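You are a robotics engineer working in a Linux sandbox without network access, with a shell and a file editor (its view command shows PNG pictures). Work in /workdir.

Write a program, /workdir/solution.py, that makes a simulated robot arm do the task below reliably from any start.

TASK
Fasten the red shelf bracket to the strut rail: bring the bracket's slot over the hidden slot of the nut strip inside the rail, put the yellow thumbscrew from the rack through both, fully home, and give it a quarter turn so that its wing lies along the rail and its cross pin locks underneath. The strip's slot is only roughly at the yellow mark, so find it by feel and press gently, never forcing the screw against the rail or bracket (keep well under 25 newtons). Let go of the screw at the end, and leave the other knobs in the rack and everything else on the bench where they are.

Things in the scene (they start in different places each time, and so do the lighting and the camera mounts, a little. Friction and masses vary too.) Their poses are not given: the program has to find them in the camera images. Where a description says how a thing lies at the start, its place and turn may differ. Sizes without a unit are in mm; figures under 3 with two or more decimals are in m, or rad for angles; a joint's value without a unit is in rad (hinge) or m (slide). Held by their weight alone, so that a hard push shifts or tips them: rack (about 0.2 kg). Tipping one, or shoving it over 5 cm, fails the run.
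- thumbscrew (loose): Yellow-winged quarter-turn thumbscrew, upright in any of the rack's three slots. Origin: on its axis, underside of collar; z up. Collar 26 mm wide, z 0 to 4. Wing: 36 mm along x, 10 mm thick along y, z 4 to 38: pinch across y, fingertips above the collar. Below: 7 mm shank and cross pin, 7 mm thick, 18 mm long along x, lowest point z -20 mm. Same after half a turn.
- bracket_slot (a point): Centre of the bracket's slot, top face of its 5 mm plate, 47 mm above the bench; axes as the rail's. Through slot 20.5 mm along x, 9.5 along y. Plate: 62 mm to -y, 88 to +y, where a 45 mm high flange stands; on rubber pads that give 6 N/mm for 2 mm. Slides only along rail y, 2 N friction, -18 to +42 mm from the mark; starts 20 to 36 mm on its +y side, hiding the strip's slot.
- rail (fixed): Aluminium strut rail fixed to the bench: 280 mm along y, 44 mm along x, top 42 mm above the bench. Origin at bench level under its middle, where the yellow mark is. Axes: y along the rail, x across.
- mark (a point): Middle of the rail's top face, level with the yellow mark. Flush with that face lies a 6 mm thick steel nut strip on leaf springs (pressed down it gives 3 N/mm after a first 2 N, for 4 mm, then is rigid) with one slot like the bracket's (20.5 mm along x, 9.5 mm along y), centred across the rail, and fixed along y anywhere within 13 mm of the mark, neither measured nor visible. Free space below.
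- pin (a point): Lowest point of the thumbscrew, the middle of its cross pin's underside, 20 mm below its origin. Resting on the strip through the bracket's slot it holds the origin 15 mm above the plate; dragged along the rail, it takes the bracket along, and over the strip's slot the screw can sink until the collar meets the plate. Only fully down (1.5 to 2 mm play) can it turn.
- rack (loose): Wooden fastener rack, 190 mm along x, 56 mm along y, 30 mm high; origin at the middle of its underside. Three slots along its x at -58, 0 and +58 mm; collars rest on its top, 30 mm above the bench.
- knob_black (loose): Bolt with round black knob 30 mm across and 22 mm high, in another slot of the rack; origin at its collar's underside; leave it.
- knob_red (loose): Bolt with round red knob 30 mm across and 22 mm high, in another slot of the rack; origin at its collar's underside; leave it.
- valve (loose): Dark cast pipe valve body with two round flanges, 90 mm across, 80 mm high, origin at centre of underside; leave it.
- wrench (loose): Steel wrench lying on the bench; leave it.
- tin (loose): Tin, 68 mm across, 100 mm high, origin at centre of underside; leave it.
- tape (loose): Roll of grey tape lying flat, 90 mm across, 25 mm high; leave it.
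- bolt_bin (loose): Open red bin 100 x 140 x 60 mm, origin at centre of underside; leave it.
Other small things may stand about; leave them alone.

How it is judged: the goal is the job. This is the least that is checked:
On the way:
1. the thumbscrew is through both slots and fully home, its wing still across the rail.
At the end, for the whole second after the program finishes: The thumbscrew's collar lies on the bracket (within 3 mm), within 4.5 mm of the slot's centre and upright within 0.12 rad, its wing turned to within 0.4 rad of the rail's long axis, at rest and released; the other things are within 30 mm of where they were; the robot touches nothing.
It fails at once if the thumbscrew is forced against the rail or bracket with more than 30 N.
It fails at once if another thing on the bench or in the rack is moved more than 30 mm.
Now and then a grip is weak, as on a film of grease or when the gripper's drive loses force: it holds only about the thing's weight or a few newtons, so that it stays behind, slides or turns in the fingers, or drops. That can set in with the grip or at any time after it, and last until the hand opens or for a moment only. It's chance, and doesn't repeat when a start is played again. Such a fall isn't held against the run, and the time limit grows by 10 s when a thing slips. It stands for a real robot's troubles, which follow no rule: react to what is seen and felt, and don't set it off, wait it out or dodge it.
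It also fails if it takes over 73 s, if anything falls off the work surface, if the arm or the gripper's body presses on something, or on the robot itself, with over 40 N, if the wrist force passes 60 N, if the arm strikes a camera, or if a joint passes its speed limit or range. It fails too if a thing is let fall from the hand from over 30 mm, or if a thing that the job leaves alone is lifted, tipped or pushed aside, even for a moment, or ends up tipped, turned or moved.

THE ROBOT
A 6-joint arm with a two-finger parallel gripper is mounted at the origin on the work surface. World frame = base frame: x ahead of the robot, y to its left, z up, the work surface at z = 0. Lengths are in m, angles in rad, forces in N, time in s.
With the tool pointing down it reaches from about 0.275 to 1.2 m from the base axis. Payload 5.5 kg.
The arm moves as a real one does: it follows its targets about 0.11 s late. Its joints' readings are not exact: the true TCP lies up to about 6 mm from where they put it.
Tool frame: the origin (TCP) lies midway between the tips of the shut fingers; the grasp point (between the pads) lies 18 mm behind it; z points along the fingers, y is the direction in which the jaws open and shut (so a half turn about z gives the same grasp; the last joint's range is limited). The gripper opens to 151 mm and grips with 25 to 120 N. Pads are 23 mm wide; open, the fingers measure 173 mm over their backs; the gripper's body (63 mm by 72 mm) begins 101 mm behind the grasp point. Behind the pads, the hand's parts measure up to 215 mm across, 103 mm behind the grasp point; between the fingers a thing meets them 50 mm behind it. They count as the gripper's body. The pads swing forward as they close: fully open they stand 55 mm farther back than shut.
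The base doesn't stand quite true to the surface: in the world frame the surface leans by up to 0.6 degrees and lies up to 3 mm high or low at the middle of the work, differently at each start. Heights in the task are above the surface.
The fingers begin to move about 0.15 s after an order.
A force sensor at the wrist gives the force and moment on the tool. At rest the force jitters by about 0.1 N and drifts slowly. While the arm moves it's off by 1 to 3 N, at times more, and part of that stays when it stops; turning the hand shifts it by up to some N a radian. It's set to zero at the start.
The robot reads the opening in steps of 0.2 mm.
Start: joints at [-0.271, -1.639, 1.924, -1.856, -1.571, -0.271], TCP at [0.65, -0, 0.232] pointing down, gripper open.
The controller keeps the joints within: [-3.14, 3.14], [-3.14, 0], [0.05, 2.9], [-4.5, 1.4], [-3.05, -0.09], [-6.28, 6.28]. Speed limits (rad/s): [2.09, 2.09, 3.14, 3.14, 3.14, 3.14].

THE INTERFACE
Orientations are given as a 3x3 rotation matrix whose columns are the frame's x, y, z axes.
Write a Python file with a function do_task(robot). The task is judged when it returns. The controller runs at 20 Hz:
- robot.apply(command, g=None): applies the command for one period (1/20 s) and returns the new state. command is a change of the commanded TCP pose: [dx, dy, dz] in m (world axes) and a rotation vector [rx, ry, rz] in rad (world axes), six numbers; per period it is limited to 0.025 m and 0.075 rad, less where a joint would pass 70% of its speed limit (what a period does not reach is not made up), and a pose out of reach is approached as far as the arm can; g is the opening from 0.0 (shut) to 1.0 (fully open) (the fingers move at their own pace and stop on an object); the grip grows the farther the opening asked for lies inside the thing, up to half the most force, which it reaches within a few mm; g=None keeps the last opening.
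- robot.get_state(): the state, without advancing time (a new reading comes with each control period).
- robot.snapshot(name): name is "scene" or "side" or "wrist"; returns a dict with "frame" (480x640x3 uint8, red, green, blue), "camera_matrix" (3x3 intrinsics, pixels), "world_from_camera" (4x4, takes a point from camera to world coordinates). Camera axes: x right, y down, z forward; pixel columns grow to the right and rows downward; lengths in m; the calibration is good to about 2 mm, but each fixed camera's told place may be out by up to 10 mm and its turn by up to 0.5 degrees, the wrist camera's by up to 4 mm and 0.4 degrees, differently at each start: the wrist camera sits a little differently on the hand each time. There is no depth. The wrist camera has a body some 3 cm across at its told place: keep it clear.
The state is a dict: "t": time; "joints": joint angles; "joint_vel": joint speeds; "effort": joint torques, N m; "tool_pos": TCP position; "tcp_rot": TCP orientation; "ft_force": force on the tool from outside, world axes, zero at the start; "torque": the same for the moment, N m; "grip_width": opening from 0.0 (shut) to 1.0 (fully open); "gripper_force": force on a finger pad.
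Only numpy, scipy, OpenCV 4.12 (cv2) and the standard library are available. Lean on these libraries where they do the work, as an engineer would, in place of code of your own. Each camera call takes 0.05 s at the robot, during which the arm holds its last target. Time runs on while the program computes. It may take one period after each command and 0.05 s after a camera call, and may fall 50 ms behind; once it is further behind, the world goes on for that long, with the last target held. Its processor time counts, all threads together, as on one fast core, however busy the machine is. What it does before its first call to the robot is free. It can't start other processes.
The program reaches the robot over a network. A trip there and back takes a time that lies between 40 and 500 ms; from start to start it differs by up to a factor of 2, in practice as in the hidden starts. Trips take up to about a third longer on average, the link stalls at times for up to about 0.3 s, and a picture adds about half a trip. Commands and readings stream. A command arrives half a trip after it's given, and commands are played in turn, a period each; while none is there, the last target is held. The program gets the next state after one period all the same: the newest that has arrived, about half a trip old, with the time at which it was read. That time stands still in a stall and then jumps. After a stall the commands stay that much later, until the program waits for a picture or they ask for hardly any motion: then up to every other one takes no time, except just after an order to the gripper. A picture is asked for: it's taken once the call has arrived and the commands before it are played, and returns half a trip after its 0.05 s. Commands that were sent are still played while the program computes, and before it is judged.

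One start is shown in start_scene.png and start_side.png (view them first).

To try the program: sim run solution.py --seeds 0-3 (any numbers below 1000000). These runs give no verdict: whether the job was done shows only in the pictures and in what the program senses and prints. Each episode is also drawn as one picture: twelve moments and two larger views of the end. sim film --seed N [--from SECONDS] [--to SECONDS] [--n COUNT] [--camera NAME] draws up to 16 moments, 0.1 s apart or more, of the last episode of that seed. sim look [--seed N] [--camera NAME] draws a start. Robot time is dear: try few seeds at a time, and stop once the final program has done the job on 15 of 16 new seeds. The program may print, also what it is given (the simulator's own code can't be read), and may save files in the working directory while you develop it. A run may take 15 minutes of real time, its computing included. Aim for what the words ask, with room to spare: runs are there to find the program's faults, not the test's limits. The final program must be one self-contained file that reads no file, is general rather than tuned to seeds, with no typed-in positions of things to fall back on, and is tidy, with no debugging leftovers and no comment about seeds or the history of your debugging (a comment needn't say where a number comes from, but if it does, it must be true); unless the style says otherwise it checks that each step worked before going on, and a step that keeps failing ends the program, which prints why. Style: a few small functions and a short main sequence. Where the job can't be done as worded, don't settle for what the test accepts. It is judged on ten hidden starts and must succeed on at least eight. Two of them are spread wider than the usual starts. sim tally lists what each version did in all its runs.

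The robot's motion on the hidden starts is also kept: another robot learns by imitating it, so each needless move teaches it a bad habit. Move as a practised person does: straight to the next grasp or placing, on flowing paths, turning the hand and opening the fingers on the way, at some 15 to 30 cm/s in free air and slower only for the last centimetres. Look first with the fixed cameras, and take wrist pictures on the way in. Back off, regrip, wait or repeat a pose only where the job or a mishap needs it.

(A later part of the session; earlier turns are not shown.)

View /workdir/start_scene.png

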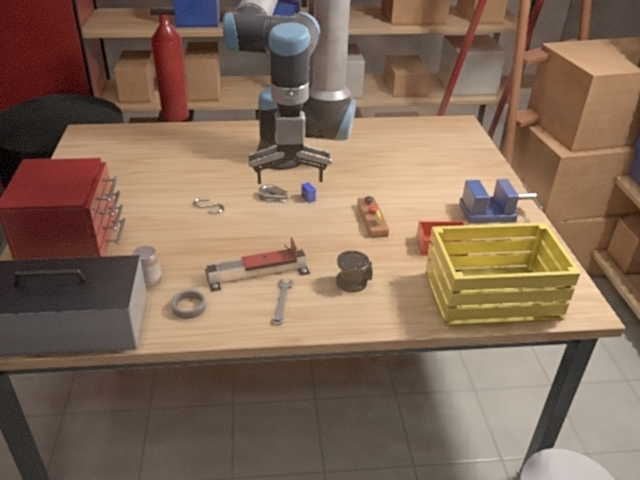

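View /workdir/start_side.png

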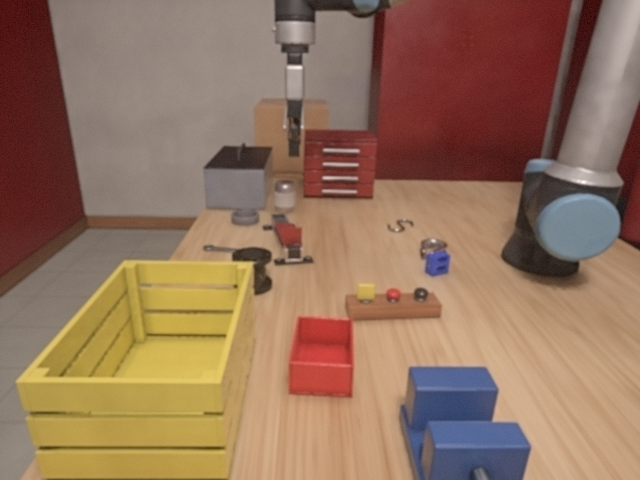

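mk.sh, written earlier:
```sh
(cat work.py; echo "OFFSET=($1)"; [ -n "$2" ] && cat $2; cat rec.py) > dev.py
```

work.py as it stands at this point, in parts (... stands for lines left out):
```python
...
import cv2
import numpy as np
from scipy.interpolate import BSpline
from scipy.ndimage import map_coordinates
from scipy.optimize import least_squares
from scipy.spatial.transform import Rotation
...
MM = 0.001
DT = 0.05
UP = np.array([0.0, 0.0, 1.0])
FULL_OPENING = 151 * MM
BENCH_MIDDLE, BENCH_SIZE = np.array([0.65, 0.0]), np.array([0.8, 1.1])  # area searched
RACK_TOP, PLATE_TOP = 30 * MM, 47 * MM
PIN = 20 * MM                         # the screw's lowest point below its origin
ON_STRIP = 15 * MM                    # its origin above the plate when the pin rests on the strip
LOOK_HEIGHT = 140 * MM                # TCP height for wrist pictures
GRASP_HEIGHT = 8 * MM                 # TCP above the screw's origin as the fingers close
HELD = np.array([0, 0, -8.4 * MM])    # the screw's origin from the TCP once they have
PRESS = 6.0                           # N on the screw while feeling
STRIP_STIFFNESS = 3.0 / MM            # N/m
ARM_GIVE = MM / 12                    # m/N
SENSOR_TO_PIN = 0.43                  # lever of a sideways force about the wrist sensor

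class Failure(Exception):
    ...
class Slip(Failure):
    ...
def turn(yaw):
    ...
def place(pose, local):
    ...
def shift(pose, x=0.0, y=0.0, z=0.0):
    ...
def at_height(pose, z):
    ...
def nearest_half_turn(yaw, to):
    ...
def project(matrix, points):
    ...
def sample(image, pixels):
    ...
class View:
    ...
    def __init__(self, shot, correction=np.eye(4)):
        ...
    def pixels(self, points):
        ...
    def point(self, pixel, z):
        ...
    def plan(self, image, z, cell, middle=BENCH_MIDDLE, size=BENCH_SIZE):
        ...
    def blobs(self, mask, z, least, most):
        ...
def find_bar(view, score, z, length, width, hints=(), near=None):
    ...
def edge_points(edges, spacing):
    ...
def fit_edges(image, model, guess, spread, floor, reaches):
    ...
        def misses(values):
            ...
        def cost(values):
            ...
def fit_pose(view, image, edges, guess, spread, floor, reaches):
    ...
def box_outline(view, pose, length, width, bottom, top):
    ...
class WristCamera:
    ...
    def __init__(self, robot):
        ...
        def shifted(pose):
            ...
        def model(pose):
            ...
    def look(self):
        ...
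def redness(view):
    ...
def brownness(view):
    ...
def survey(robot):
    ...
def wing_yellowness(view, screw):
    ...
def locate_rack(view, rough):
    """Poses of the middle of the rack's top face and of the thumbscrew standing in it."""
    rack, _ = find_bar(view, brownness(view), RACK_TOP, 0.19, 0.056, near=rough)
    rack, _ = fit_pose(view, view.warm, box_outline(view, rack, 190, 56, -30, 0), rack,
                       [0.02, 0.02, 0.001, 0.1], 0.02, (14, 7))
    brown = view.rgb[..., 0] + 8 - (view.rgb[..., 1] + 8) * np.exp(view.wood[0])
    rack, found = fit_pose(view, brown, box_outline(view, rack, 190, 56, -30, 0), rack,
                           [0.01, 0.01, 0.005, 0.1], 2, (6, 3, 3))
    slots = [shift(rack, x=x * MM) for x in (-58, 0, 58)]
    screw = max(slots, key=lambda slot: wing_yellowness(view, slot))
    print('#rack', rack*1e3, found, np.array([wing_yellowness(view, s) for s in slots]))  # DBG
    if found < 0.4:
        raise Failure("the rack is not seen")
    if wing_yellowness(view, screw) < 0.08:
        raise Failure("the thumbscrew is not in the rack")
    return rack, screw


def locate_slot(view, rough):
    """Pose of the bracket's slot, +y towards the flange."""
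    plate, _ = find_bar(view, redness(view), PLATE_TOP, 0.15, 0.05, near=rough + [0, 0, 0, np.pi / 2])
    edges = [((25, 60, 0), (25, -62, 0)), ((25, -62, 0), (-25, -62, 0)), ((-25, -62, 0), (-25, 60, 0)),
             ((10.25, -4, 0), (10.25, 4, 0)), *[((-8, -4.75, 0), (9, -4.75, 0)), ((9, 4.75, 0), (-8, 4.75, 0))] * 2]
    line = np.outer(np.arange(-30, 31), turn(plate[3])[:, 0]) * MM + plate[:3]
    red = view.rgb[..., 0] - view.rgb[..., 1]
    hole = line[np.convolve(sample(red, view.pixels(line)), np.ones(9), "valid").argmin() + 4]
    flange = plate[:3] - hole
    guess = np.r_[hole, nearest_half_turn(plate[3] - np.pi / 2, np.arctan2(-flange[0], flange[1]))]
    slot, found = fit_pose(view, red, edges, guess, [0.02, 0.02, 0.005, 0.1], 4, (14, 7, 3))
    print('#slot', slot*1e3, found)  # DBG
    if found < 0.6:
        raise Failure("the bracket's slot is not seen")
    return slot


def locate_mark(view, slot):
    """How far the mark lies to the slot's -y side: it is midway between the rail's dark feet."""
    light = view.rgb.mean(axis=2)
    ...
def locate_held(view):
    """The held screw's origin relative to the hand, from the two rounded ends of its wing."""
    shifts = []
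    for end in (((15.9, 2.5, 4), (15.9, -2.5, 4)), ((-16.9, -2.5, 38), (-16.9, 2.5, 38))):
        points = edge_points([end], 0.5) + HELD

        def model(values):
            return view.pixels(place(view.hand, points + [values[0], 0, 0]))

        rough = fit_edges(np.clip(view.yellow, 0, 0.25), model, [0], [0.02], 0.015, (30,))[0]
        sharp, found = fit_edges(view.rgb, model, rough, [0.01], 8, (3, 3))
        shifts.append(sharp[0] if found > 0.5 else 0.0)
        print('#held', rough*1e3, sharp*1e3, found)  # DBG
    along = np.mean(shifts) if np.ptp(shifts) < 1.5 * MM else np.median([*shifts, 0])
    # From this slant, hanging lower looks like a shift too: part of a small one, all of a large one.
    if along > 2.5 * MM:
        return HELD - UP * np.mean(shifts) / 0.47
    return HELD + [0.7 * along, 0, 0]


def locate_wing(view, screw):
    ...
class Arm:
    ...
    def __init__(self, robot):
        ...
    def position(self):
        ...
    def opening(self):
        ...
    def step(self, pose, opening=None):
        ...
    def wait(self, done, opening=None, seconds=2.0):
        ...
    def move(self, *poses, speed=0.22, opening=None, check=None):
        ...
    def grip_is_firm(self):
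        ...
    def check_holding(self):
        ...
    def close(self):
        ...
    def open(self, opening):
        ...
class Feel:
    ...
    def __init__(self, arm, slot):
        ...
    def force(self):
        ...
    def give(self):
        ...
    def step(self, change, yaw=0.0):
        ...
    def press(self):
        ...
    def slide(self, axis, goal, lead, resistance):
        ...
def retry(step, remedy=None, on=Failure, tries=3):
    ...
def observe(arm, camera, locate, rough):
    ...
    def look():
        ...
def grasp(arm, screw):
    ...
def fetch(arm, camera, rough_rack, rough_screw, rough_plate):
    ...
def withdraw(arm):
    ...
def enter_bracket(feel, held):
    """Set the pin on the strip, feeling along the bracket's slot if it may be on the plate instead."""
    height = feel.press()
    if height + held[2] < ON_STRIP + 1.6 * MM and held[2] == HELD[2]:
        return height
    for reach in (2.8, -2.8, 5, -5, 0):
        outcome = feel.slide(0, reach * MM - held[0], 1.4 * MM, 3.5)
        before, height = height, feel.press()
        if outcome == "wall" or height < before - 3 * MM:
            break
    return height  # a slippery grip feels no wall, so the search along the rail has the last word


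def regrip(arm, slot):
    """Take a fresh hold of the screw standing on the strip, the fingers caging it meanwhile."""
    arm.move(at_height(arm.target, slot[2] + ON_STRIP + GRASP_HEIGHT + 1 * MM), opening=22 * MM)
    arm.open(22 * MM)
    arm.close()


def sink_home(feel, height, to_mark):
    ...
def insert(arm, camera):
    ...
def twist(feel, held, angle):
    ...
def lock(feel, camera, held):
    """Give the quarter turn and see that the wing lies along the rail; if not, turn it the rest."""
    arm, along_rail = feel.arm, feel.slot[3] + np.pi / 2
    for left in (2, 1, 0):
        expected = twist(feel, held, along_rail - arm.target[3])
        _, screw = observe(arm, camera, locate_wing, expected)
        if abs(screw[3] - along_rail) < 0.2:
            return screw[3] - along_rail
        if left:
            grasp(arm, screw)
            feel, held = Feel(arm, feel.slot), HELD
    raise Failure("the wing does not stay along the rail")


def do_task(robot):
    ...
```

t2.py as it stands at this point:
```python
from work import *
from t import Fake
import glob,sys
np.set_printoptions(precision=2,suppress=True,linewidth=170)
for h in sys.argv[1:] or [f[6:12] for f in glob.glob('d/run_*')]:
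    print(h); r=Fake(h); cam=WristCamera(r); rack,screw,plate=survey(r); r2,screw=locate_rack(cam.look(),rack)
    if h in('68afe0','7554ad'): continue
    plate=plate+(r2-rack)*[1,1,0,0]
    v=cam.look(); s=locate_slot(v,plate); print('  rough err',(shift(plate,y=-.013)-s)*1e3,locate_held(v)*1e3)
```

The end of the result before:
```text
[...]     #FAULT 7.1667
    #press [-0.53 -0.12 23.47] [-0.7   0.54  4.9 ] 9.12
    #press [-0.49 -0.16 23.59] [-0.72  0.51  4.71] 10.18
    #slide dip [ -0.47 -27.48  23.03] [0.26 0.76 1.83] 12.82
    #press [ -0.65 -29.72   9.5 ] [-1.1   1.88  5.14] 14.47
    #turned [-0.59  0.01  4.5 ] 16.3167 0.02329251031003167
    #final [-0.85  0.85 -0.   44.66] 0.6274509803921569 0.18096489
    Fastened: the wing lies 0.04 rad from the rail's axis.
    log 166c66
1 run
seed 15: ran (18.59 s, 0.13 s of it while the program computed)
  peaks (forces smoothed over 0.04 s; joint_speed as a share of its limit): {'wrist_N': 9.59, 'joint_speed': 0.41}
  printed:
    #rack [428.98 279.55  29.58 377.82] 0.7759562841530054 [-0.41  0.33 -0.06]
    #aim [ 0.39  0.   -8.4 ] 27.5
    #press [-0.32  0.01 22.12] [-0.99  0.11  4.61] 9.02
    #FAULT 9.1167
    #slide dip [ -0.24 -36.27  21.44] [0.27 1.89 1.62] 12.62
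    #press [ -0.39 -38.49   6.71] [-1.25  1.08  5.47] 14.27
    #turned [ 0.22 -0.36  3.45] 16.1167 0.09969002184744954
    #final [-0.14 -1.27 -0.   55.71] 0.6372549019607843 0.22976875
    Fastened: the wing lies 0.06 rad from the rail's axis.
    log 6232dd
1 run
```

```bash
cd /workdir; python3 - <<'E'
s=open('work.py').read()
a=s.index("def locate_slot"); b=s.index("    slot, found = fit_pose(view, red")
s=s[:a]+'''def locate_slot(view, rough):
    """Pose of the bracket's slot, +y towards the flange."""
    plate, _ = find_bar(view, redness(view), PLATE_TOP, 0.15, 0.05, near=rough + [0, 0, 0, np.pi / 2])
    red, axis = view.rgb[..., 0] - view.rgb[..., 1], turn(plate[3])[:, 0]

    def red_along(origin, millimetres):
        return sample(red, view.pixels(origin + np.outer(millimetres, axis) * MM))

    dip = np.convolve(red_along(plate[:3], np.arange(-34, 35)), np.ones(9), "valid").argmin() - 30
    hole, beyond = plate[:3] + dip * MM * axis, np.arange(66, 84)
    flange_ahead = red_along(hole, beyond).mean() > red_along(hole, -beyond).mean()
    guess = np.r_[hole, plate[3] - np.pi / 2 + (0 if flange_ahead else np.pi)]
    edges = [((25, 60, 0), (25, -62, 0)), ((25, -62, 0), (-25, -62, 0)), ((-25, -62, 0), (-25, 60, 0)),
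             ((10.25, -4, 0), (10.25, 4, 0)), *[((-8, -4.75, 0), (9, -4.75, 0)), ((9, 4.75, 0), (-8, 4.75, 0))] * 2]
'''+s[b:]
open('work.py','w').write(s)
E
sed -i "s/if h in('68afe0','7554ad'): continue/if h=='68afe0': cam.look()/" t2.py; python3 t2.py | grep 'rough\|Err'
cat > f3.py <<'E'
_w=withdraw
def withdraw(arm):
    global OFFSET; OFFSET=(0,0,0); _w(arm)
E
sh mk.sh 0.009,0,0 f3.py; sim run dev.py --seeds 17 | grep -v 'drawn\|#cal\|#surv\|#held'
cat > f4.py <<'E'
class _L:
    def __init__(s,r): s.r=r; s.q=[]
    def get_state(s): return s.r.get_state()
    def snapshot(s,n): s.q=[]; return s.r.snapshot(n)
    def apply(s,c,g=None): s.q.append(s.r.apply(c,g)); return s.q[max(len(s.q)-10,0)]
_t0=do_task
def do_task(robot): _t0(_L(robot))
E
sh mk.sh 0,0,0 f4.py; sim run dev.py --seeds 18 | grep -v 'drawn\|#cal\|#surv\|#held'
```

```text
  rough err [-3.63  7.58  2.47 38.03] [-0.28  0.   -8.4 ]
  rough err [-12.6   16.4   -3.06 -36.16] [-0.32  0.   -8.4 ]
  rough err [-5.09  7.29  0.2  35.45] [ 0.13  0.   -8.4 ]
  rough err [-17.69  -5.18  -2.08 -16.91] [  0.     0.   -19.22]
  rough err [-16.78   6.37   2.59  14.6 ] [ 0.46  0.   -8.4 ]
  rough err [-10.34   6.25  -3.48  16.03] [-0.06  0.   -8.4 ]
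  rough err [ -8.97  10.15  -3.49 -56.82] [ 1.57  0.   -8.4 ]
  rough err [-13.13   6.71  -5.18 -13.91] [-0.58  0.   -8.4 ]
  rough err [-7.55 10.94 -2.58  6.22] [-0.42  0.   -8.4 ]
  rough err [-13.99  11.24   0.37   7.85] [ 0.39  0.   -8.4 ]
  rough err [-17.98  13.72  -4.    -8.77] [ 0.83  0.   -8.4 ]
  rough err [-17.05  -4.16  -4.25 -14.59] [ 0.05  0.   -8.4 ]
  rough err [-23.73   4.7   -0.33  -1.24] [ 0.49  0.   -8.4 ]
  rough err [-16.6   -0.06  -5.05   4.13] [ 0.   0.  -8.4]
  rough err [-23.54   4.48  -3.97  23.43] [ 0.99  0.   -8.4 ]
  rough err [-16.33  21.65  -4.07  44.08] [ 0.67  0.   -8.4 ]
  rough err [ -5.45   5.18   1.07 -21.21] [ 0.16  0.   -8.4 ]
seed 17: ran (27.21 s, 0.19 s of it while the program computed)
  peaks (forces smoothed over 0.04 s; joint_speed as a share of its limit): {'wrist_N': 9.06, 'joint_speed': 0.41}
  printed:
    #rack [ 488.3   258.4    31.84 -121.04] 0.6475409836065574 [-0.44 -0.08  0.23]
    #slot [ 634.45 -152.39   49.2   -74.62] 1.0
    #aim [-0.16  0.   -8.4 ] 23.0
    #press [ 9.23 -0.03 25.12] [-1.11  0.43  5.49] 8.21
    #slide goal [  9.44 -38.66  24.84] [-0.1   1.05  5.4 ] 11.82
    #press [  9.44 -39.05  24.84] [-0.05  1.11  5.34] 11.97
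    #slide goal [ 9.64 -7.7  24.77] [-0.07 -1.48  6.67] 14.97
    #press [ 9.64 -7.4  24.77] [-0.08 -1.31  6.72] 15.12
    Trying again: the strip's slot was not found.
    #slot [ 634.71 -152.4    49.86  -73.  ] 1.0
    #aim [ 0.33  0.   -8.4 ] 23.0
    #press [-0.26 -0.04 19.22] [-0.8   0.25  5.51] 18.69
    #slide dip [ -0.22 -24.75  18.69] [0.23 1.9  1.41] 21.08
    #press [ -0.32 -26.99   4.35] [-1.41  1.87  6.08] 22.78
    #turned [0.21 0.4  4.39] 24.6417 0.11919356525862902
    #final [ 0.08  0.31 -0.    8.35] 0.7156862745098039 0.28845704
    Fastened: the wing lies 0.01 rad from the rail's axis.
    log 6d82a4
1 run
seed 18: ran (28.83 s, 0.4 s of it while the program computed)
  peaks (forces smoothed over 0.04 s; joint_speed as a share of its limit): {'wrist_N': 10.69, 'joint_speed': 0.41}
  printed:
    #rack [ 600.29  190.77   33.52 -407.57] 0.6584699453551912 [ 0.29 -0.43 -0.04]
    #slot [ 516.45 -151.67   48.3  -245.85] 1.0
    #aim [ 0.64  0.   -8.4 ] 35.0
    #press [-0.49 -0.05 23.87] [-0.63  0.19  4.59] 11.27
    #slide dip [ -0.51 -31.64  23.19] [0.32 1.01 2.76] 19.01
    #press [ -0.66 -33.95   9.11] [-0.88  1.09  4.69] 23.51
    #turned [-0.9   1.77  5.07] 25.3583 0.08719760787284403
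    #final [  0.22  -0.76  -0.   -36.85] 0.7058823529411765 0.32768148
    Fastened: the wing lies 0.04 rad from the rail's axis.
    log 8bfdcd
1 run
```

```bash
cd /workdir; python3 - <<'E'
s=open('work.py').read()
def rep(a,b):
    global s
    assert s.count(a)==1,a
    s=s.replace(a,b)
rep("GRASP_HEIGHT = 8 * MM","GRASP_HEIGHT = 9 * MM"); rep("-8.4 * MM","-9.4 * MM")
rep('''    if along > 2.5 * MM:
''','''    if along > 2.5 * MM:
        print("The thumbscrew has slid down in the fingers.")
''')
rep('''caging it meanwhile."""
''','''caging it meanwhile."""
    print("The grip is weak: taking a fresh hold.")
''')
rep('''        return height
    for reach''','''        return height
    print("Feeling for the bracket's slot.")
    for reach''')
rep('''        if left:
            grasp''','''        if left:
            print("The wing lagged behind the hand: turning it the rest.")
            grasp''')
rep('''    for left in (2, 1, 0):''','''    for left in reversed(range(3)):''')
rep('''see that the wing lies along the rail; if not, turn it the rest."""''','''see that the wing lies along the rail. Returns the angle left."""''')
rep('''    slots = [shift(rack''','''    slots = [shift(rack''')
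open('work.py','w').write(s)
E
grep -v '# DBG' work.py > solution.py; cat solution.py; awk 'length>115' solution.py
```

```text
"""Fasten the shelf bracket to the strut rail with the quarter-turn thumbscrew.

Poses are arrays [x, y, z, yaw] in the world frame; the hand always points down.
"""
import cv2
import numpy as np
from scipy.interpolate import BSpline
from scipy.ndimage import map_coordinates
from scipy.optimize import least_squares
from scipy.spatial.transform import Rotation

cv2.setNumThreads(1)

MM = 0.001
DT = 0.05
UP = np.array([0.0, 0.0, 1.0])
FULL_OPENING = 151 * MM
BENCH_MIDDLE, BENCH_SIZE = np.array([0.65, 0.0]), np.array([0.8, 1.1])  # area searched
RACK_TOP, PLATE_TOP = 30 * MM, 47 * MM
PIN = 20 * MM                         # the screw's lowest point below its origin
ON_STRIP = 15 * MM                    # its origin above the plate when the pin rests on the strip
LOOK_HEIGHT = 140 * MM                # TCP height for wrist pictures
GRASP_HEIGHT = 9 * MM                 # TCP above the screw's origin as the fingers close
HELD = np.array([0, 0, -9.4 * MM])    # the screw's origin from the TCP once they have
PRESS = 6.0                           # N on the screw while feeling
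STRIP_STIFFNESS = 3.0 / MM            # N/m
ARM_GIVE = MM / 12                    # m/N
SENSOR_TO_PIN = 0.43                  # lever of a sideways force about the wrist sensor


class Failure(Exception):
    """A step did not work."""


class Slip(Failure):
    """The fingers do not hold the screw."""


def turn(yaw):
    c, s = np.cos(yaw), np.sin(yaw)
    return np.array([[c, -s, 0.0], [s, c, 0.0], [0.0, 0.0, 1.0]])


def place(pose, local):
    """World position of points given in the frame of a pose."""
    return np.asarray(local) @ turn(pose[3]).T + pose[:3]


def shift(pose, x=0.0, y=0.0, z=0.0):
    return np.r_[place(pose, [x, y, z]), pose[3]]


def at_height(pose, z):
    return np.r_[pose[:2], z, pose[3]]


def nearest_half_turn(yaw, to):
    return to + (yaw - to + np.pi / 2) % np.pi - np.pi / 2


# ---------------------------------------------------------------- vision

def project(matrix, points):
    q = points @ matrix[:, :3].T + matrix[:, 3]
    return q[..., :2] / q[..., 2:]


def sample(image, pixels):
    if image.ndim == 3:
        return np.stack([sample(image[..., i], pixels) for i in range(3)], axis=-1)
    return map_coordinates(image, pixels.T[::-1], order=1, mode="nearest").T


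class View:
    """A picture with its geometry, and colour maps that are zero on the bench's wood."""

    def __init__(self, shot, correction=np.eye(4)):
        pose = shot["world_from_camera"] @ correction
        self.pose, self.eye = pose, pose[:3, 3]
        self.focal = shot["camera_matrix"][0, 0]
        self.matrix = shot["camera_matrix"] @ np.linalg.inv(pose)[:3]
        self.rgb = shot["frame"].astype(np.float32)
        r, g, b = cv2.split(np.log(self.rgb + 8))
        self.warm, self.yellow = r - g, 2 * g - r - b
        bench = self.plan(cv2.merge([self.warm, self.yellow, g]), 0.0, 10 * MM).reshape(-1, 3)
        bench = bench[bench[:, 2] > 0]
        self.wood = np.median(bench[bench[:, 2] >= np.median(bench[:, 2])], axis=0)
        self.warm -= self.wood[0]
        self.yellow -= self.wood[1]

    def pixels(self, points):
        return project(self.matrix, points)

    def point(self, pixel, z):
        """Where a pixel's ray meets the level z."""
        ray = np.linalg.solve(self.matrix[:, :3], [*pixel, 1.0])
        return self.eye + ray * (z - self.eye[2]) / ray[2]

    def plan(self, image, z, cell, middle=BENCH_MIDDLE, size=BENCH_SIZE):
        """The level z seen from above: columns along x, rows along y."""
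        x, y = middle[:2] - size / 2
        grid = np.array([[cell, 0, x], [0, cell, y], [0, 0, z], [0, 0, 1]])
        return cv2.warpPerspective(image, self.matrix @ grid, np.round(size / cell).astype(int),
                                   flags=cv2.WARP_INVERSE_MAP | cv2.INTER_LINEAR)

    def blobs(self, mask, z, least, most):
        """Centres, at level z, of the patches of a mask whose area in mm^2 is in range."""
        _, _, stats, centres = cv2.connectedComponentsWithStats(mask.astype(np.uint8))
        found = []
        for i in np.flatnonzero(stats[1:, 4] > 15) + 1:
            point = self.point(centres[i], z)
            depth = self.matrix[2] @ [*point, 1.0]
            if depth > 0 and least < stats[i, 4] * (depth / self.focal / MM) ** 2 < most:
                found.append(point)
        return found


def find_bar(view, score, z, length, width, hints=(), near=None):
    """Pose and contrast of the rectangle that best stands out in a 0..1 map; x along its length.

    Hints are (point, bonus) pairs that favour or rule out a neighbourhood; near is a rough pose
    that confines the search.
    """
    cell = 5 * MM
    middle, size, yaws = BENCH_MIDDLE, BENCH_SIZE, np.radians(np.arange(0, 180, 5))
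    if near is not None:
        middle, size, yaws = near, np.array([0.44, 0.44]), near[3] + np.radians(np.arange(-24, 25, 3))
        hints = [(near, 1.0)]
    plan, corner = view.plan(score, z, cell, middle, size), middle[:2] - size / 2
    bonus = np.zeros_like(plan)
    for point, value in hints:
        cv2.circle(bonus, np.round((point[:2] - corner) / cell).astype(int), 18, value, -1)
    n = int((length / 2 + 40 * MM) / cell)
    y, x = np.mgrid[-n:n + 1, -n:n + 1] * cell
    best = None, -np.inf
    for yaw in yaws:
        out = np.maximum(abs(x * np.cos(yaw) + y * np.sin(yaw)) - length / 2,
                         abs(y * np.cos(yaw) - x * np.sin(yaw)) - width / 2)
        inside, ring = np.clip(0.5 - out / cell, 0, 1), (out > 10 * MM) & (out < 30 * MM)
        kernel = (inside / inside.sum() - 2 * ring / ring.sum()).astype(np.float32)
        match = cv2.filter2D(plan, -1, kernel, borderType=cv2.BORDER_CONSTANT) + bonus
        _, peak, _, at = cv2.minMaxLoc(match)
        if peak > best[1]:
            best = np.r_[corner + np.array(at) * cell, z, yaw], peak
    return best


def edge_points(edges, spacing):
    """Points along edges given in mm, clockwise in the picture, each with a point just ahead."""
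    pairs = []
    for a, b in np.array(edges, float):
        length = np.linalg.norm(b - a)
        n = max(int(length / spacing), 2)
        points = a + np.outer((np.arange(n) + 0.5) / n, b - a)
        pairs.append([points, points + (b - a) / length])
    return np.concatenate(pairs, axis=1) * MM


def fit_edges(image, model, guess, spread, floor, reaches):
    """Fit an outline to the places where a map falls off, or a picture changes, by more than floor.

    model(parameters) gives the pixels of edge_points. Returns the parameters and the share of
    the outline that was found.
    """
    guess, spread = np.array(guess, float), np.array(spread)
    fitted = guess
    for reach in reaches:
        pixels, ahead = model(fitted)
        along = (ahead - pixels) / np.linalg.norm(ahead - pixels, axis=1, keepdims=True)
        normal = along[:, ::-1] * [1, -1]
        steps = np.arange(-reach - 0.75, reach + 0.8, 0.25)
        profile = sample(image, pixels[:, None] + steps[:, None] * normal[:, None])
        fall, steps = profile[:, :-6] - profile[:, 6:], steps[3:-3]
        if image.ndim == 3:
            fall = np.linalg.norm(fall, axis=2)
        peak = fall.max(axis=1)
        near = abs(steps - steps[fall.argmax(axis=1), None]) <= 2
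        weight = np.maximum(fall - 0.6 * peak[:, None], 0) * near + 1e-9
        seen = pixels + (weight @ steps / weight.sum(axis=1))[:, None] * normal

        def misses(values):
            return ((model(values)[0] - seen) * normal).sum(axis=1)[peak > floor]

        def cost(values):
            miss = misses(values)
            return np.r_[miss / np.hypot(1, 6 * miss / reach) ** 0.8, (values - guess) / spread]

        fitted = least_squares(cost, fitted, x_scale=spread, ftol=1e-4).x
    return fitted, np.sum(abs(misses(fitted)) < 1.2) / len(peak)


def fit_pose(view, image, edges, guess, spread, floor, reaches):
    points = edge_points(edges, 1.5)
    return fit_edges(image, lambda pose: view.pixels(place(pose, points)), guess, spread, floor, reaches)


def box_outline(view, pose, length, width, bottom, top):
    """The edges, in mm, that make up an upright box's silhouette."""
    corners = np.array([(x * length / 2, y * width / 2, z)
                        for x in (1, -1) for y in (1, -1) for z in (bottom, top)])
    pixels = view.pixels(place(pose, corners * MM)).astype(np.float32)
    hull = corners[cv2.convexHull(pixels, returnPoints=False)[:, 0]]
    return list(zip(hull, np.roll(hull, -1, axis=0)))


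class WristCamera:
    """The wrist camera, its mount corrected from a picture of the fully open pads."""

    def __init__(self, robot):
        self.robot = robot
        shot, state = robot.snapshot("wrist"), robot.get_state()
        tool = np.eye(4)
        tool[:3, :3], tool[:3, 3] = state["tcp_rot"], state["tool_pos"]
        from_tool = np.linalg.inv(shot["world_from_camera"]) @ tool
        edges = []
        for side in (1, -1):
            y = side * 75.5
            edges += [edge[::-side] for edge in (
                *[((11.3, y + side * 8, -55), (11.3, y + side * 3.5, -55))] * 2,
                ((10, y, -55), (-10, y, -55)), ((-11, y, -56), (-11, y, -64)))]
        points = edge_points(edges, 1.0)

        def shifted(pose):
            return np.block([[turn(pose[3]), pose[:3, None]], [0, 0, 0, 1]])

        def model(pose):
            return project(shot["camera_matrix"] @ (np.linalg.inv(shifted(pose)) @ from_tool)[:3], points)

        pose, found = fit_edges(-shot["frame"].mean(axis=2), model, np.zeros(4), [0.004] * 4, 8, (16, 8, 4, 3))
        self.correction = shifted(pose if found > 0.6 and abs(pose[:3]).max() < 8 * MM else np.zeros(4))
        self.to_tool = np.linalg.inv(self.correction) @ from_tool

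    def look(self):
        """A picture, with the hand's pose at that moment as view.hand."""
        view = View(self.robot.snapshot("wrist"), self.correction)
        tool = view.pose @ self.to_tool
        view.hand = np.r_[tool[:3, 3], np.arctan2(tool[1, 0], tool[0, 0])]
        return view


def redness(view):
    return np.clip(np.minimum(-view.yellow / 0.25, view.warm / 0.1), 0, 1)


def brownness(view):
    return np.clip(np.minimum((view.warm - 0.02) / 0.1, (view.yellow + 0.4) / 0.1), 0, 1)


def survey(robot):
    """Rough poses of the rack, the thumbscrew and the bracket's plate from the fixed cameras."""
    scene, side = View(robot.snapshot("scene")), View(robot.snapshot("side"))
    reds = side.blobs((side.yellow < -0.2) & (side.warm > 0.2), 60 * MM, 2000, 9000)
    wings = side.blobs(side.yellow > 0.18, 51 * MM, 500, 2500)
    plate, plate_match = find_bar(scene, redness(scene), PLATE_TOP, 0.15, 0.055, [(p, 0.3) for p in reds])
    rack, rack_match = find_bar(scene, brownness(scene), 25 * MM, 0.2, 0.058,
                                [(p, 0.3) for p in wings] + [(plate, -1.0)])
    if min(plate_match, rack_match) < 0.3:
        raise Failure("the fixed cameras do not show the rack and the bracket")
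    plate[3], rack[3] = nearest_half_turn(plate[3] - np.pi / 2, 0), nearest_half_turn(rack[3], 0)
    rack[2] = RACK_TOP
    screw, axis = rack.copy(), turn(rack[3])[:, 0]
    wing = min(wings, key=lambda p: np.linalg.norm(p - rack[:3]), default=None)
    if wing is not None and np.linalg.norm(wing - rack[:3]) < 0.13:
        ray = wing - side.eye
        screw[:3] += axis * np.cross(side.eye - rack[:3], ray)[2] / np.cross(axis, ray)[2]
    return rack, screw, plate


def wing_yellowness(view, screw):
    top = np.array([(x, 0, 38) for x in range(-15, 16, 3)]) * MM
    return np.mean(sample(view.yellow, view.pixels(place(screw, top))))


def locate_rack(view, rough):
    """Poses of the middle of the rack's top face and of the thumbscrew standing in it."""
    rack, _ = find_bar(view, brownness(view), RACK_TOP, 0.19, 0.056, near=rough)
    rack, _ = fit_pose(view, view.warm, box_outline(view, rack, 190, 56, -30, 0), rack,
                       [0.02, 0.02, 0.001, 0.1], 0.02, (14, 7))
    brown = view.rgb[..., 0] + 8 - (view.rgb[..., 1] + 8) * np.exp(view.wood[0])
    rack, found = fit_pose(view, brown, box_outline(view, rack, 190, 56, -30, 0), rack,
                           [0.01, 0.01, 0.005, 0.1], 2, (6, 3, 3))
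    slots = [shift(rack, x=x * MM) for x in (-58, 0, 58)]
    screw = max(slots, key=lambda slot: wing_yellowness(view, slot))
    if found < 0.4:
        raise Failure("the rack is not seen")
    if wing_yellowness(view, screw) < 0.08:
        raise Failure("the thumbscrew is not in the rack")
    return rack, screw


def locate_slot(view, rough):
    """Pose of the bracket's slot, +y towards the flange."""
    plate, _ = find_bar(view, redness(view), PLATE_TOP, 0.15, 0.05, near=rough + [0, 0, 0, np.pi / 2])
    red, axis = view.rgb[..., 0] - view.rgb[..., 1], turn(plate[3])[:, 0]

    def red_along(origin, millimetres):
        return sample(red, view.pixels(origin + np.outer(millimetres, axis) * MM))

    dip = np.convolve(red_along(plate[:3], np.arange(-34, 35)), np.ones(9), "valid").argmin() - 30
    hole, beyond = plate[:3] + dip * MM * axis, np.arange(66, 84)
    flange_ahead = red_along(hole, beyond).mean() > red_along(hole, -beyond).mean()
    guess = np.r_[hole, plate[3] - np.pi / 2 + (0 if flange_ahead else np.pi)]
    edges = [((25, 60, 0), (25, -62, 0)), ((25, -62, 0), (-25, -62, 0)), ((-25, -62, 0), (-25, 60, 0)),
             ((10.25, -4, 0), (10.25, 4, 0)), *[((-8, -4.75, 0), (9, -4.75, 0)), ((9, 4.75, 0), (-8, 4.75, 0))] * 2]
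    slot, found = fit_pose(view, red, edges, guess, [0.02, 0.02, 0.005, 0.1], 4, (14, 7, 3))
    if found < 0.6:
        raise Failure("the bracket's slot is not seen")
    return slot


def locate_mark(view, slot):
    """How far the mark lies to the slot's -y side: it is midway between the rail's dark feet."""
    light = view.rgb.mean(axis=2)
    offsets = np.arange(-18, 42.1, 0.5)
    contrast = np.zeros(len(offsets))
    for x in (26, 47):
        for edge, outward in ((143, 1), (113, -1), (-113, 1), (-143, -1)):
            for step in (2, -2):
                points = [(x, edge + outward * step - offset, -42) for offset in offsets]
                contrast += step * sample(light, view.pixels(place(slot, np.array(points) * MM)))
    return offsets[contrast.argmax()] * MM


def locate_held(view):
    """The held screw's origin relative to the hand, from the two rounded ends of its wing."""
    shifts = []
    for end in (((15.9, 2.5, 4), (15.9, -2.5, 4)), ((-16.9, -2.5, 38), (-16.9, 2.5, 38))):
        points = edge_points([end], 0.5) + HELD

        def model(values):
            return view.pixels(place(view.hand, points + [values[0], 0, 0]))

        rough = fit_edges(np.clip(view.yellow, 0, 0.25), model, [0], [0.02], 0.015, (30,))[0]
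        sharp, found = fit_edges(view.rgb, model, rough, [0.01], 8, (3, 3))
        shifts.append(sharp[0] if found > 0.5 else 0.0)
    along = np.mean(shifts) if np.ptp(shifts) < 1.5 * MM else np.median([*shifts, 0])
    # From this slant, hanging lower looks like a shift too: part of a small one, all of a large one.
    if along > 2.5 * MM:
        print("The thumbscrew has slid down in the fingers.")
        return HELD - UP * np.mean(shifts) / 0.47
    return HELD + [0.7 * along, 0, 0]


def locate_wing(view, screw):
    """Pose of the released screw near where it is expected, whichever way its wing points."""
    turns = [screw + [0, 0, 0, yaw] for yaw in np.radians(np.arange(-90, 90, 10))]
    guess = max(turns, key=lambda pose: wing_yellowness(view, pose))
    seen, found = fit_pose(view, view.yellow, box_outline(view, guess, 35, 10, 4, 38), guess,
                           [0.01, 0.01, 1e-6, 0.3], 0.04, (10, 6, 4))
    if wing_yellowness(view, seen) < 0.08 or np.linalg.norm((seen - screw)[:3]) > 4 * MM:
        raise Failure("the thumbscrew is not seen seated on the bracket")
    return seen


# ---------------------------------------------------------------- motion

class Arm:
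    """Keeps the commanded pose and the newest reading."""

    def __init__(self, robot):
        self.robot, self.state = robot, robot.get_state()
        rot = self.state["tcp_rot"]
        self.target = np.r_[self.state["tool_pos"], np.arctan2(rot[1, 0], rot[0, 0])]
        self.wrenches = []

    @property
    def position(self):
        return self.state["tool_pos"]

    @property
    def opening(self):
        return self.state["grip_width"] * FULL_OPENING

    def step(self, pose, opening=None):
        change = pose - self.target
        grip = None if opening is None else opening / FULL_OPENING
        self.state = self.robot.apply([*change[:3], 0.0, 0.0, change[3]], grip)
        self.target = np.array(pose)
        self.wrenches.append(np.r_[self.state["ft_force"], self.state["torque"]])

    def wait(self, done, opening=None, seconds=2.0):
        """Hold the pose until done(); False if the time runs out first."""
        for _ in range(round(seconds / DT)):
            self.step(self.target, opening)
            if done():
                return True
        return False

    def move(self, *poses, speed=0.22, opening=None, check=None):
        """Go to the last pose on a smooth curve that the others shape, calling check() on the way."""
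        poses = np.array([self.target, *poses])
        degree = min(len(poses) - 1, 3)
        knots = np.r_[[0] * degree, np.linspace(0, 1, len(poses) - degree + 1), [1] * degree]
        curve = BSpline(knots, poses, degree)(np.linspace(0, 1, 100))
        run = np.r_[0, np.cumsum(np.linalg.norm(np.diff(curve, axis=0) * [1, 1, 1, speed / 0.9], axis=1))]
        for u in np.linspace(0, 1, int((run[-1] / speed + 0.3) / DT) + 1)[1:]:
            at = run[-1] * u * u * (3 - 2 * u)
            self.step(np.array([np.interp(at, run, column) for column in curve.T]), opening)
            if check:
                check()

    @property
    def grip_is_firm(self):
        return self.state["gripper_force"] > 20

    def check_holding(self):
        if self.opening < 2 * MM:
            raise Slip("the thumbscrew slipped out of the fingers")

    def close(self):
        self.wait(lambda: self.grip_is_firm, opening=0.0, seconds=1.2)
        if not (self.grip_is_firm and 2 * MM < self.opening < 14 * MM):
            raise Slip("the fingers did not close firmly on the wing")

    def open(self, opening):
        if not self.wait(lambda: self.opening > 0.8 * opening, opening):
            raise Failure("the fingers did not open")


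class Feel:
    """Gentle moves in contact, in the rail's axes.

    The readings come late, so the target never runs more than a few millimetres ahead of the
    position last read: that bounds the force whatever the delay.
    """

    def __init__(self, arm, slot):
        self.arm, self.slot, self.axes = arm, slot, turn(slot[3])
        arm.wait(lambda: np.linalg.norm(arm.position - arm.target[:3]) < 1.0 * MM)
        self.zero = np.mean(arm.wrenches[-2:], axis=0)

    def force(self):
        """Force on the screw; sideways it is taken from the moment, which is much steadier."""
        force, moment = (self.arm.wrenches[-1] - self.zero).reshape(2, 3) @ self.axes
        return np.array([-moment[1] / SENSOR_TO_PIN, moment[0] / SENSOR_TO_PIN, force[2]])

    def give(self):
        """A small sideways step that yields to the sideways force."""
        side = self.force() * [1, 1, 0]
        return self.axes @ np.clip(0.02 * MM * (side - np.clip(side, -1, 1)), -0.15 * MM, 0.15 * MM)

    def step(self, change, yaw=0.0):
        self.arm.step(self.arm.target + np.r_[change, yaw])
        self.arm.check_holding()

    def press(self):
        """Sink until something carries the screw and lean on it. Returns the TCP's height over the plate."""
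        arm = self.arm
        for _ in range(200):
            load, z = self.force()[2], arm.position[2]
            lead = ARM_GIVE * load + (PRESS - load) / STRIP_STIFFNESS
            if load > 0.75 * PRESS:
                self.step(UP * (z - lead - arm.target[2]))
                return z + (load - PRESS) / STRIP_STIFFNESS - self.slot[2]
            if z < self.slot[2] - 2 * MM:
                break
            self.step(self.give() - UP * np.clip(arm.target[2] - (z - 1.3 * lead), 0, 0.7 * MM))
        raise Failure("pressing down met nothing")

    def slide(self, axis, goal, lead, resistance):
        """Slide the TCP to a coordinate from the slot. Returns what ended it: "dip", "wall" or "goal".

        Past a dip it goes on by lead, to the middle of the opening; from a wall it backs off.
        """
        arm, line = self.arm, self.axes[:, axis]
        goal += self.slot[:3] @ line
        sign = np.sign(goal - arm.target[:3] @ line) or 1.0
        way, goal, trail = sign * line, sign * goal, []
        while True:
            force, here, aim = self.force(), arm.position @ way, arm.target[:3] @ way
            trail.append(here)
            if -sign * force[axis] > resistance or len(trail) > 30 and here - trail[-30] < 0.2 * MM:
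                outcome, rest = "wall", here - 1.5 * MM
            elif force[2] < 0.5 * PRESS:
                outcome, rest = "dip", min(here + lead, goal)
            elif here > goal - 0.8 * MM:
                outcome, rest = "goal", goal
            else:
                advance, give = np.clip(min(here + 1.2 * lead, goal) - aim, 0, 0.22 * lead), self.give()
                self.step(give + way * (advance - give @ way))
                continue
            for _ in range(3):
                self.step(way * (rest - aim) / 3)
            if outcome == "wall":
                arm.wait(lambda: arm.position @ way < here - 0.5 * MM)
            return outcome


# ---------------------------------------------------------------- the job

def retry(step, remedy=None, on=Failure, tries=3):
    for left in reversed(range(tries)):
        try:
            return step()
        except on as why:
            if not left:
                raise
            print(f"Trying again: {why}.")
            if remedy:
                remedy()


def observe(arm, camera, locate, rough):
    """A wrist picture and what locate finds in it, from another angle if the first will not do."""
    def look():
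        view = camera.look()
        return view, locate(view, rough)

    return retry(look, lambda: arm.move(shift(arm.target, y=-20 * MM, z=20 * MM)))


def grasp(arm, screw):
    """Come down over the wing and pinch it, fingertips just above the collar."""
    hand = shift(screw, z=GRASP_HEIGHT)
    arm.move(shift(hand, z=0.07), shift(hand, z=0.04), hand, speed=0.15, opening=28 * MM)
    arm.close()


def fetch(arm, camera, rough_rack, rough_screw, rough_plate):
    """Take the screw from the rack and over the flange to where the wrist camera sees the bracket."""
    ahead = np.clip((rough_rack - rough_screw)[:3] @ turn(rough_rack[3])[:, 0], 0, 0.05)
    look = at_height(shift(rough_screw, x=ahead), LOOK_HEIGHT)
    arm.move(at_height(arm.target, max(arm.target[2], LOOK_HEIGHT)), look, opening=FULL_OPENING)
    if arm.opening < 0.8 * FULL_OPENING:  # the fingers would hide the rack's end, which gives its height
        arm.open(FULL_OPENING)
    _, (rack, screw) = observe(arm, camera, locate_rack, rough_rack)
    grasp(arm, screw)
    plate = rough_plate + (rack - rough_rack) * [1, 1, 0, 0]  # the scene camera errs alike on both
    look = at_height(shift(plate, x=-15 * MM, y=-13 * MM), LOOK_HEIGHT)
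    arm.move(shift(arm.target, z=0.07), at_height(arm.target, 0.16), at_height(look, 0.16), look,
             check=arm.check_holding)


def withdraw(arm):
    """Lift the screw clear of the bracket, back to where the camera sees both."""
    arm.check_holding()
    arm.move(shift(arm.target, z=0.03), at_height(arm.target, LOOK_HEIGHT),
             at_height(shift(arm.target, x=-25 * MM), LOOK_HEIGHT), speed=0.12)


def enter_bracket(feel, held):
    """Set the pin on the strip, feeling along the bracket's slot if it may be on the plate instead."""
    height = feel.press()
    if height + held[2] < ON_STRIP + 1.6 * MM and held[2] == HELD[2]:
        return height
    print("Feeling for the bracket's slot.")
    for reach in (2.8, -2.8, 5, -5, 0):
        outcome = feel.slide(0, reach * MM - held[0], 1.4 * MM, 3.5)
        before, height = height, feel.press()
        if outcome == "wall" or height < before - 3 * MM:
            break
    return height  # a slippery grip feels no wall, so the search along the rail has the last word


def regrip(arm, slot):
    """Take a fresh hold of the screw standing on the strip, the fingers caging it meanwhile."""
    print("The grip is weak: taking a fresh hold.")
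    arm.move(at_height(arm.target, slot[2] + ON_STRIP + GRASP_HEIGHT + 1 * MM), opening=22 * MM)
    arm.open(22 * MM)
    arm.close()


def sink_home(feel, height, to_mark):
    """Drag the bracket along the rail until the pin finds the strip's slot and the collar lands."""
    ends = sorted([-to_mark - 16 * MM, -to_mark + 16 * MM], key=abs, reverse=True)
    for _ in range(10):
        if not feel.arm.grip_is_firm:
            regrip(feel.arm, feel.slot)
            height = feel.press()
        outcome = feel.slide(1, ends[0], 2.6 * MM, 8)
        before, height = height, feel.press()
        if height < before - 11 * MM or height < 11 * MM:  # lower than the strip would ever allow
            return
        if outcome != "dip":
            ends.pop(0)
        if not ends:
            break
    raise Failure("the strip's slot was not found")


def insert(arm, camera):
    """Put the screw through both slots and fully home."""
    plate = at_height(shift(arm.target, x=25 * MM, y=13 * MM), PLATE_TOP)
    view, slot = observe(arm, camera, locate_slot, plate)
    arm.check_holding()
    held, to_mark = locate_held(view), locate_mark(view, slot)
    above = shift(slot, *(-held + (PIN + 5 * MM) * UP))
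    arm.move(shift(above, z=0.02), above, speed=0.13, check=arm.check_holding)
    feel = Feel(arm, slot)
    sink_home(feel, enter_bracket(feel, held), to_mark)
    return feel, held


def twist(feel, held, angle):
    """Turn the screw about its own axis, easing the pressure, then let go. Returns its pose."""
    arm = feel.arm
    u = np.linspace(0, 1, int(abs(angle) / 0.9 / DT) + 3)
    for i, yaw in enumerate(np.diff(angle * u * u * (3 - 2 * u))):
        swing = (turn(arm.target[3]) - turn(arm.target[3] + yaw)) @ held
        feel.step(swing + feel.give() + UP * 0.1 * MM * (i < 6), yaw)
        if abs(arm.wrenches[-1][5] - feel.zero[5]) > 0.3:
            raise Failure("the thumbscrew jammed while turning")
    screw = at_height(shift(arm.target, *held), feel.slot[2])
    arm.open(45 * MM)
    arm.move(at_height(arm.target, screw[2] + 80 * MM))
    return screw


def lock(feel, camera, held):
    """Give the quarter turn and see that the wing lies along the rail. Returns the angle left."""
    arm, along_rail = feel.arm, feel.slot[3] + np.pi / 2
    for left in reversed(range(3)):
        expected = twist(feel, held, along_rail - arm.target[3])
        _, screw = observe(arm, camera, locate_wing, expected)
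        if abs(screw[3] - along_rail) < 0.2:
            return screw[3] - along_rail
        if left:
            print("The wing lagged behind the hand: turning it the rest.")
            grasp(arm, screw)
            feel, held = Feel(arm, feel.slot), HELD
    raise Failure("the wing does not stay along the rail")


def do_task(robot):
    try:
        arm, camera = Arm(robot), WristCamera(robot)
        rough = retry(lambda: survey(robot))
        retry(lambda: fetch(arm, camera, *rough), on=Slip)
        feel, held = retry(lambda: insert(arm, camera), lambda: withdraw(arm), tries=2)
        error = lock(feel, camera, held)
        print(f"Fastened: the wing lies {abs(error):.2f} rad from the rail's axis.")
    except Failure as why:
        print(f"Stopped: {why}.")
             ((10.25, -4, 0), (10.25, 4, 0)), *[((-8, -4.75, 0), (9, -4.75, 0)), ((9, 4.75, 0), (-8, 4.75, 0))] * 2]
```

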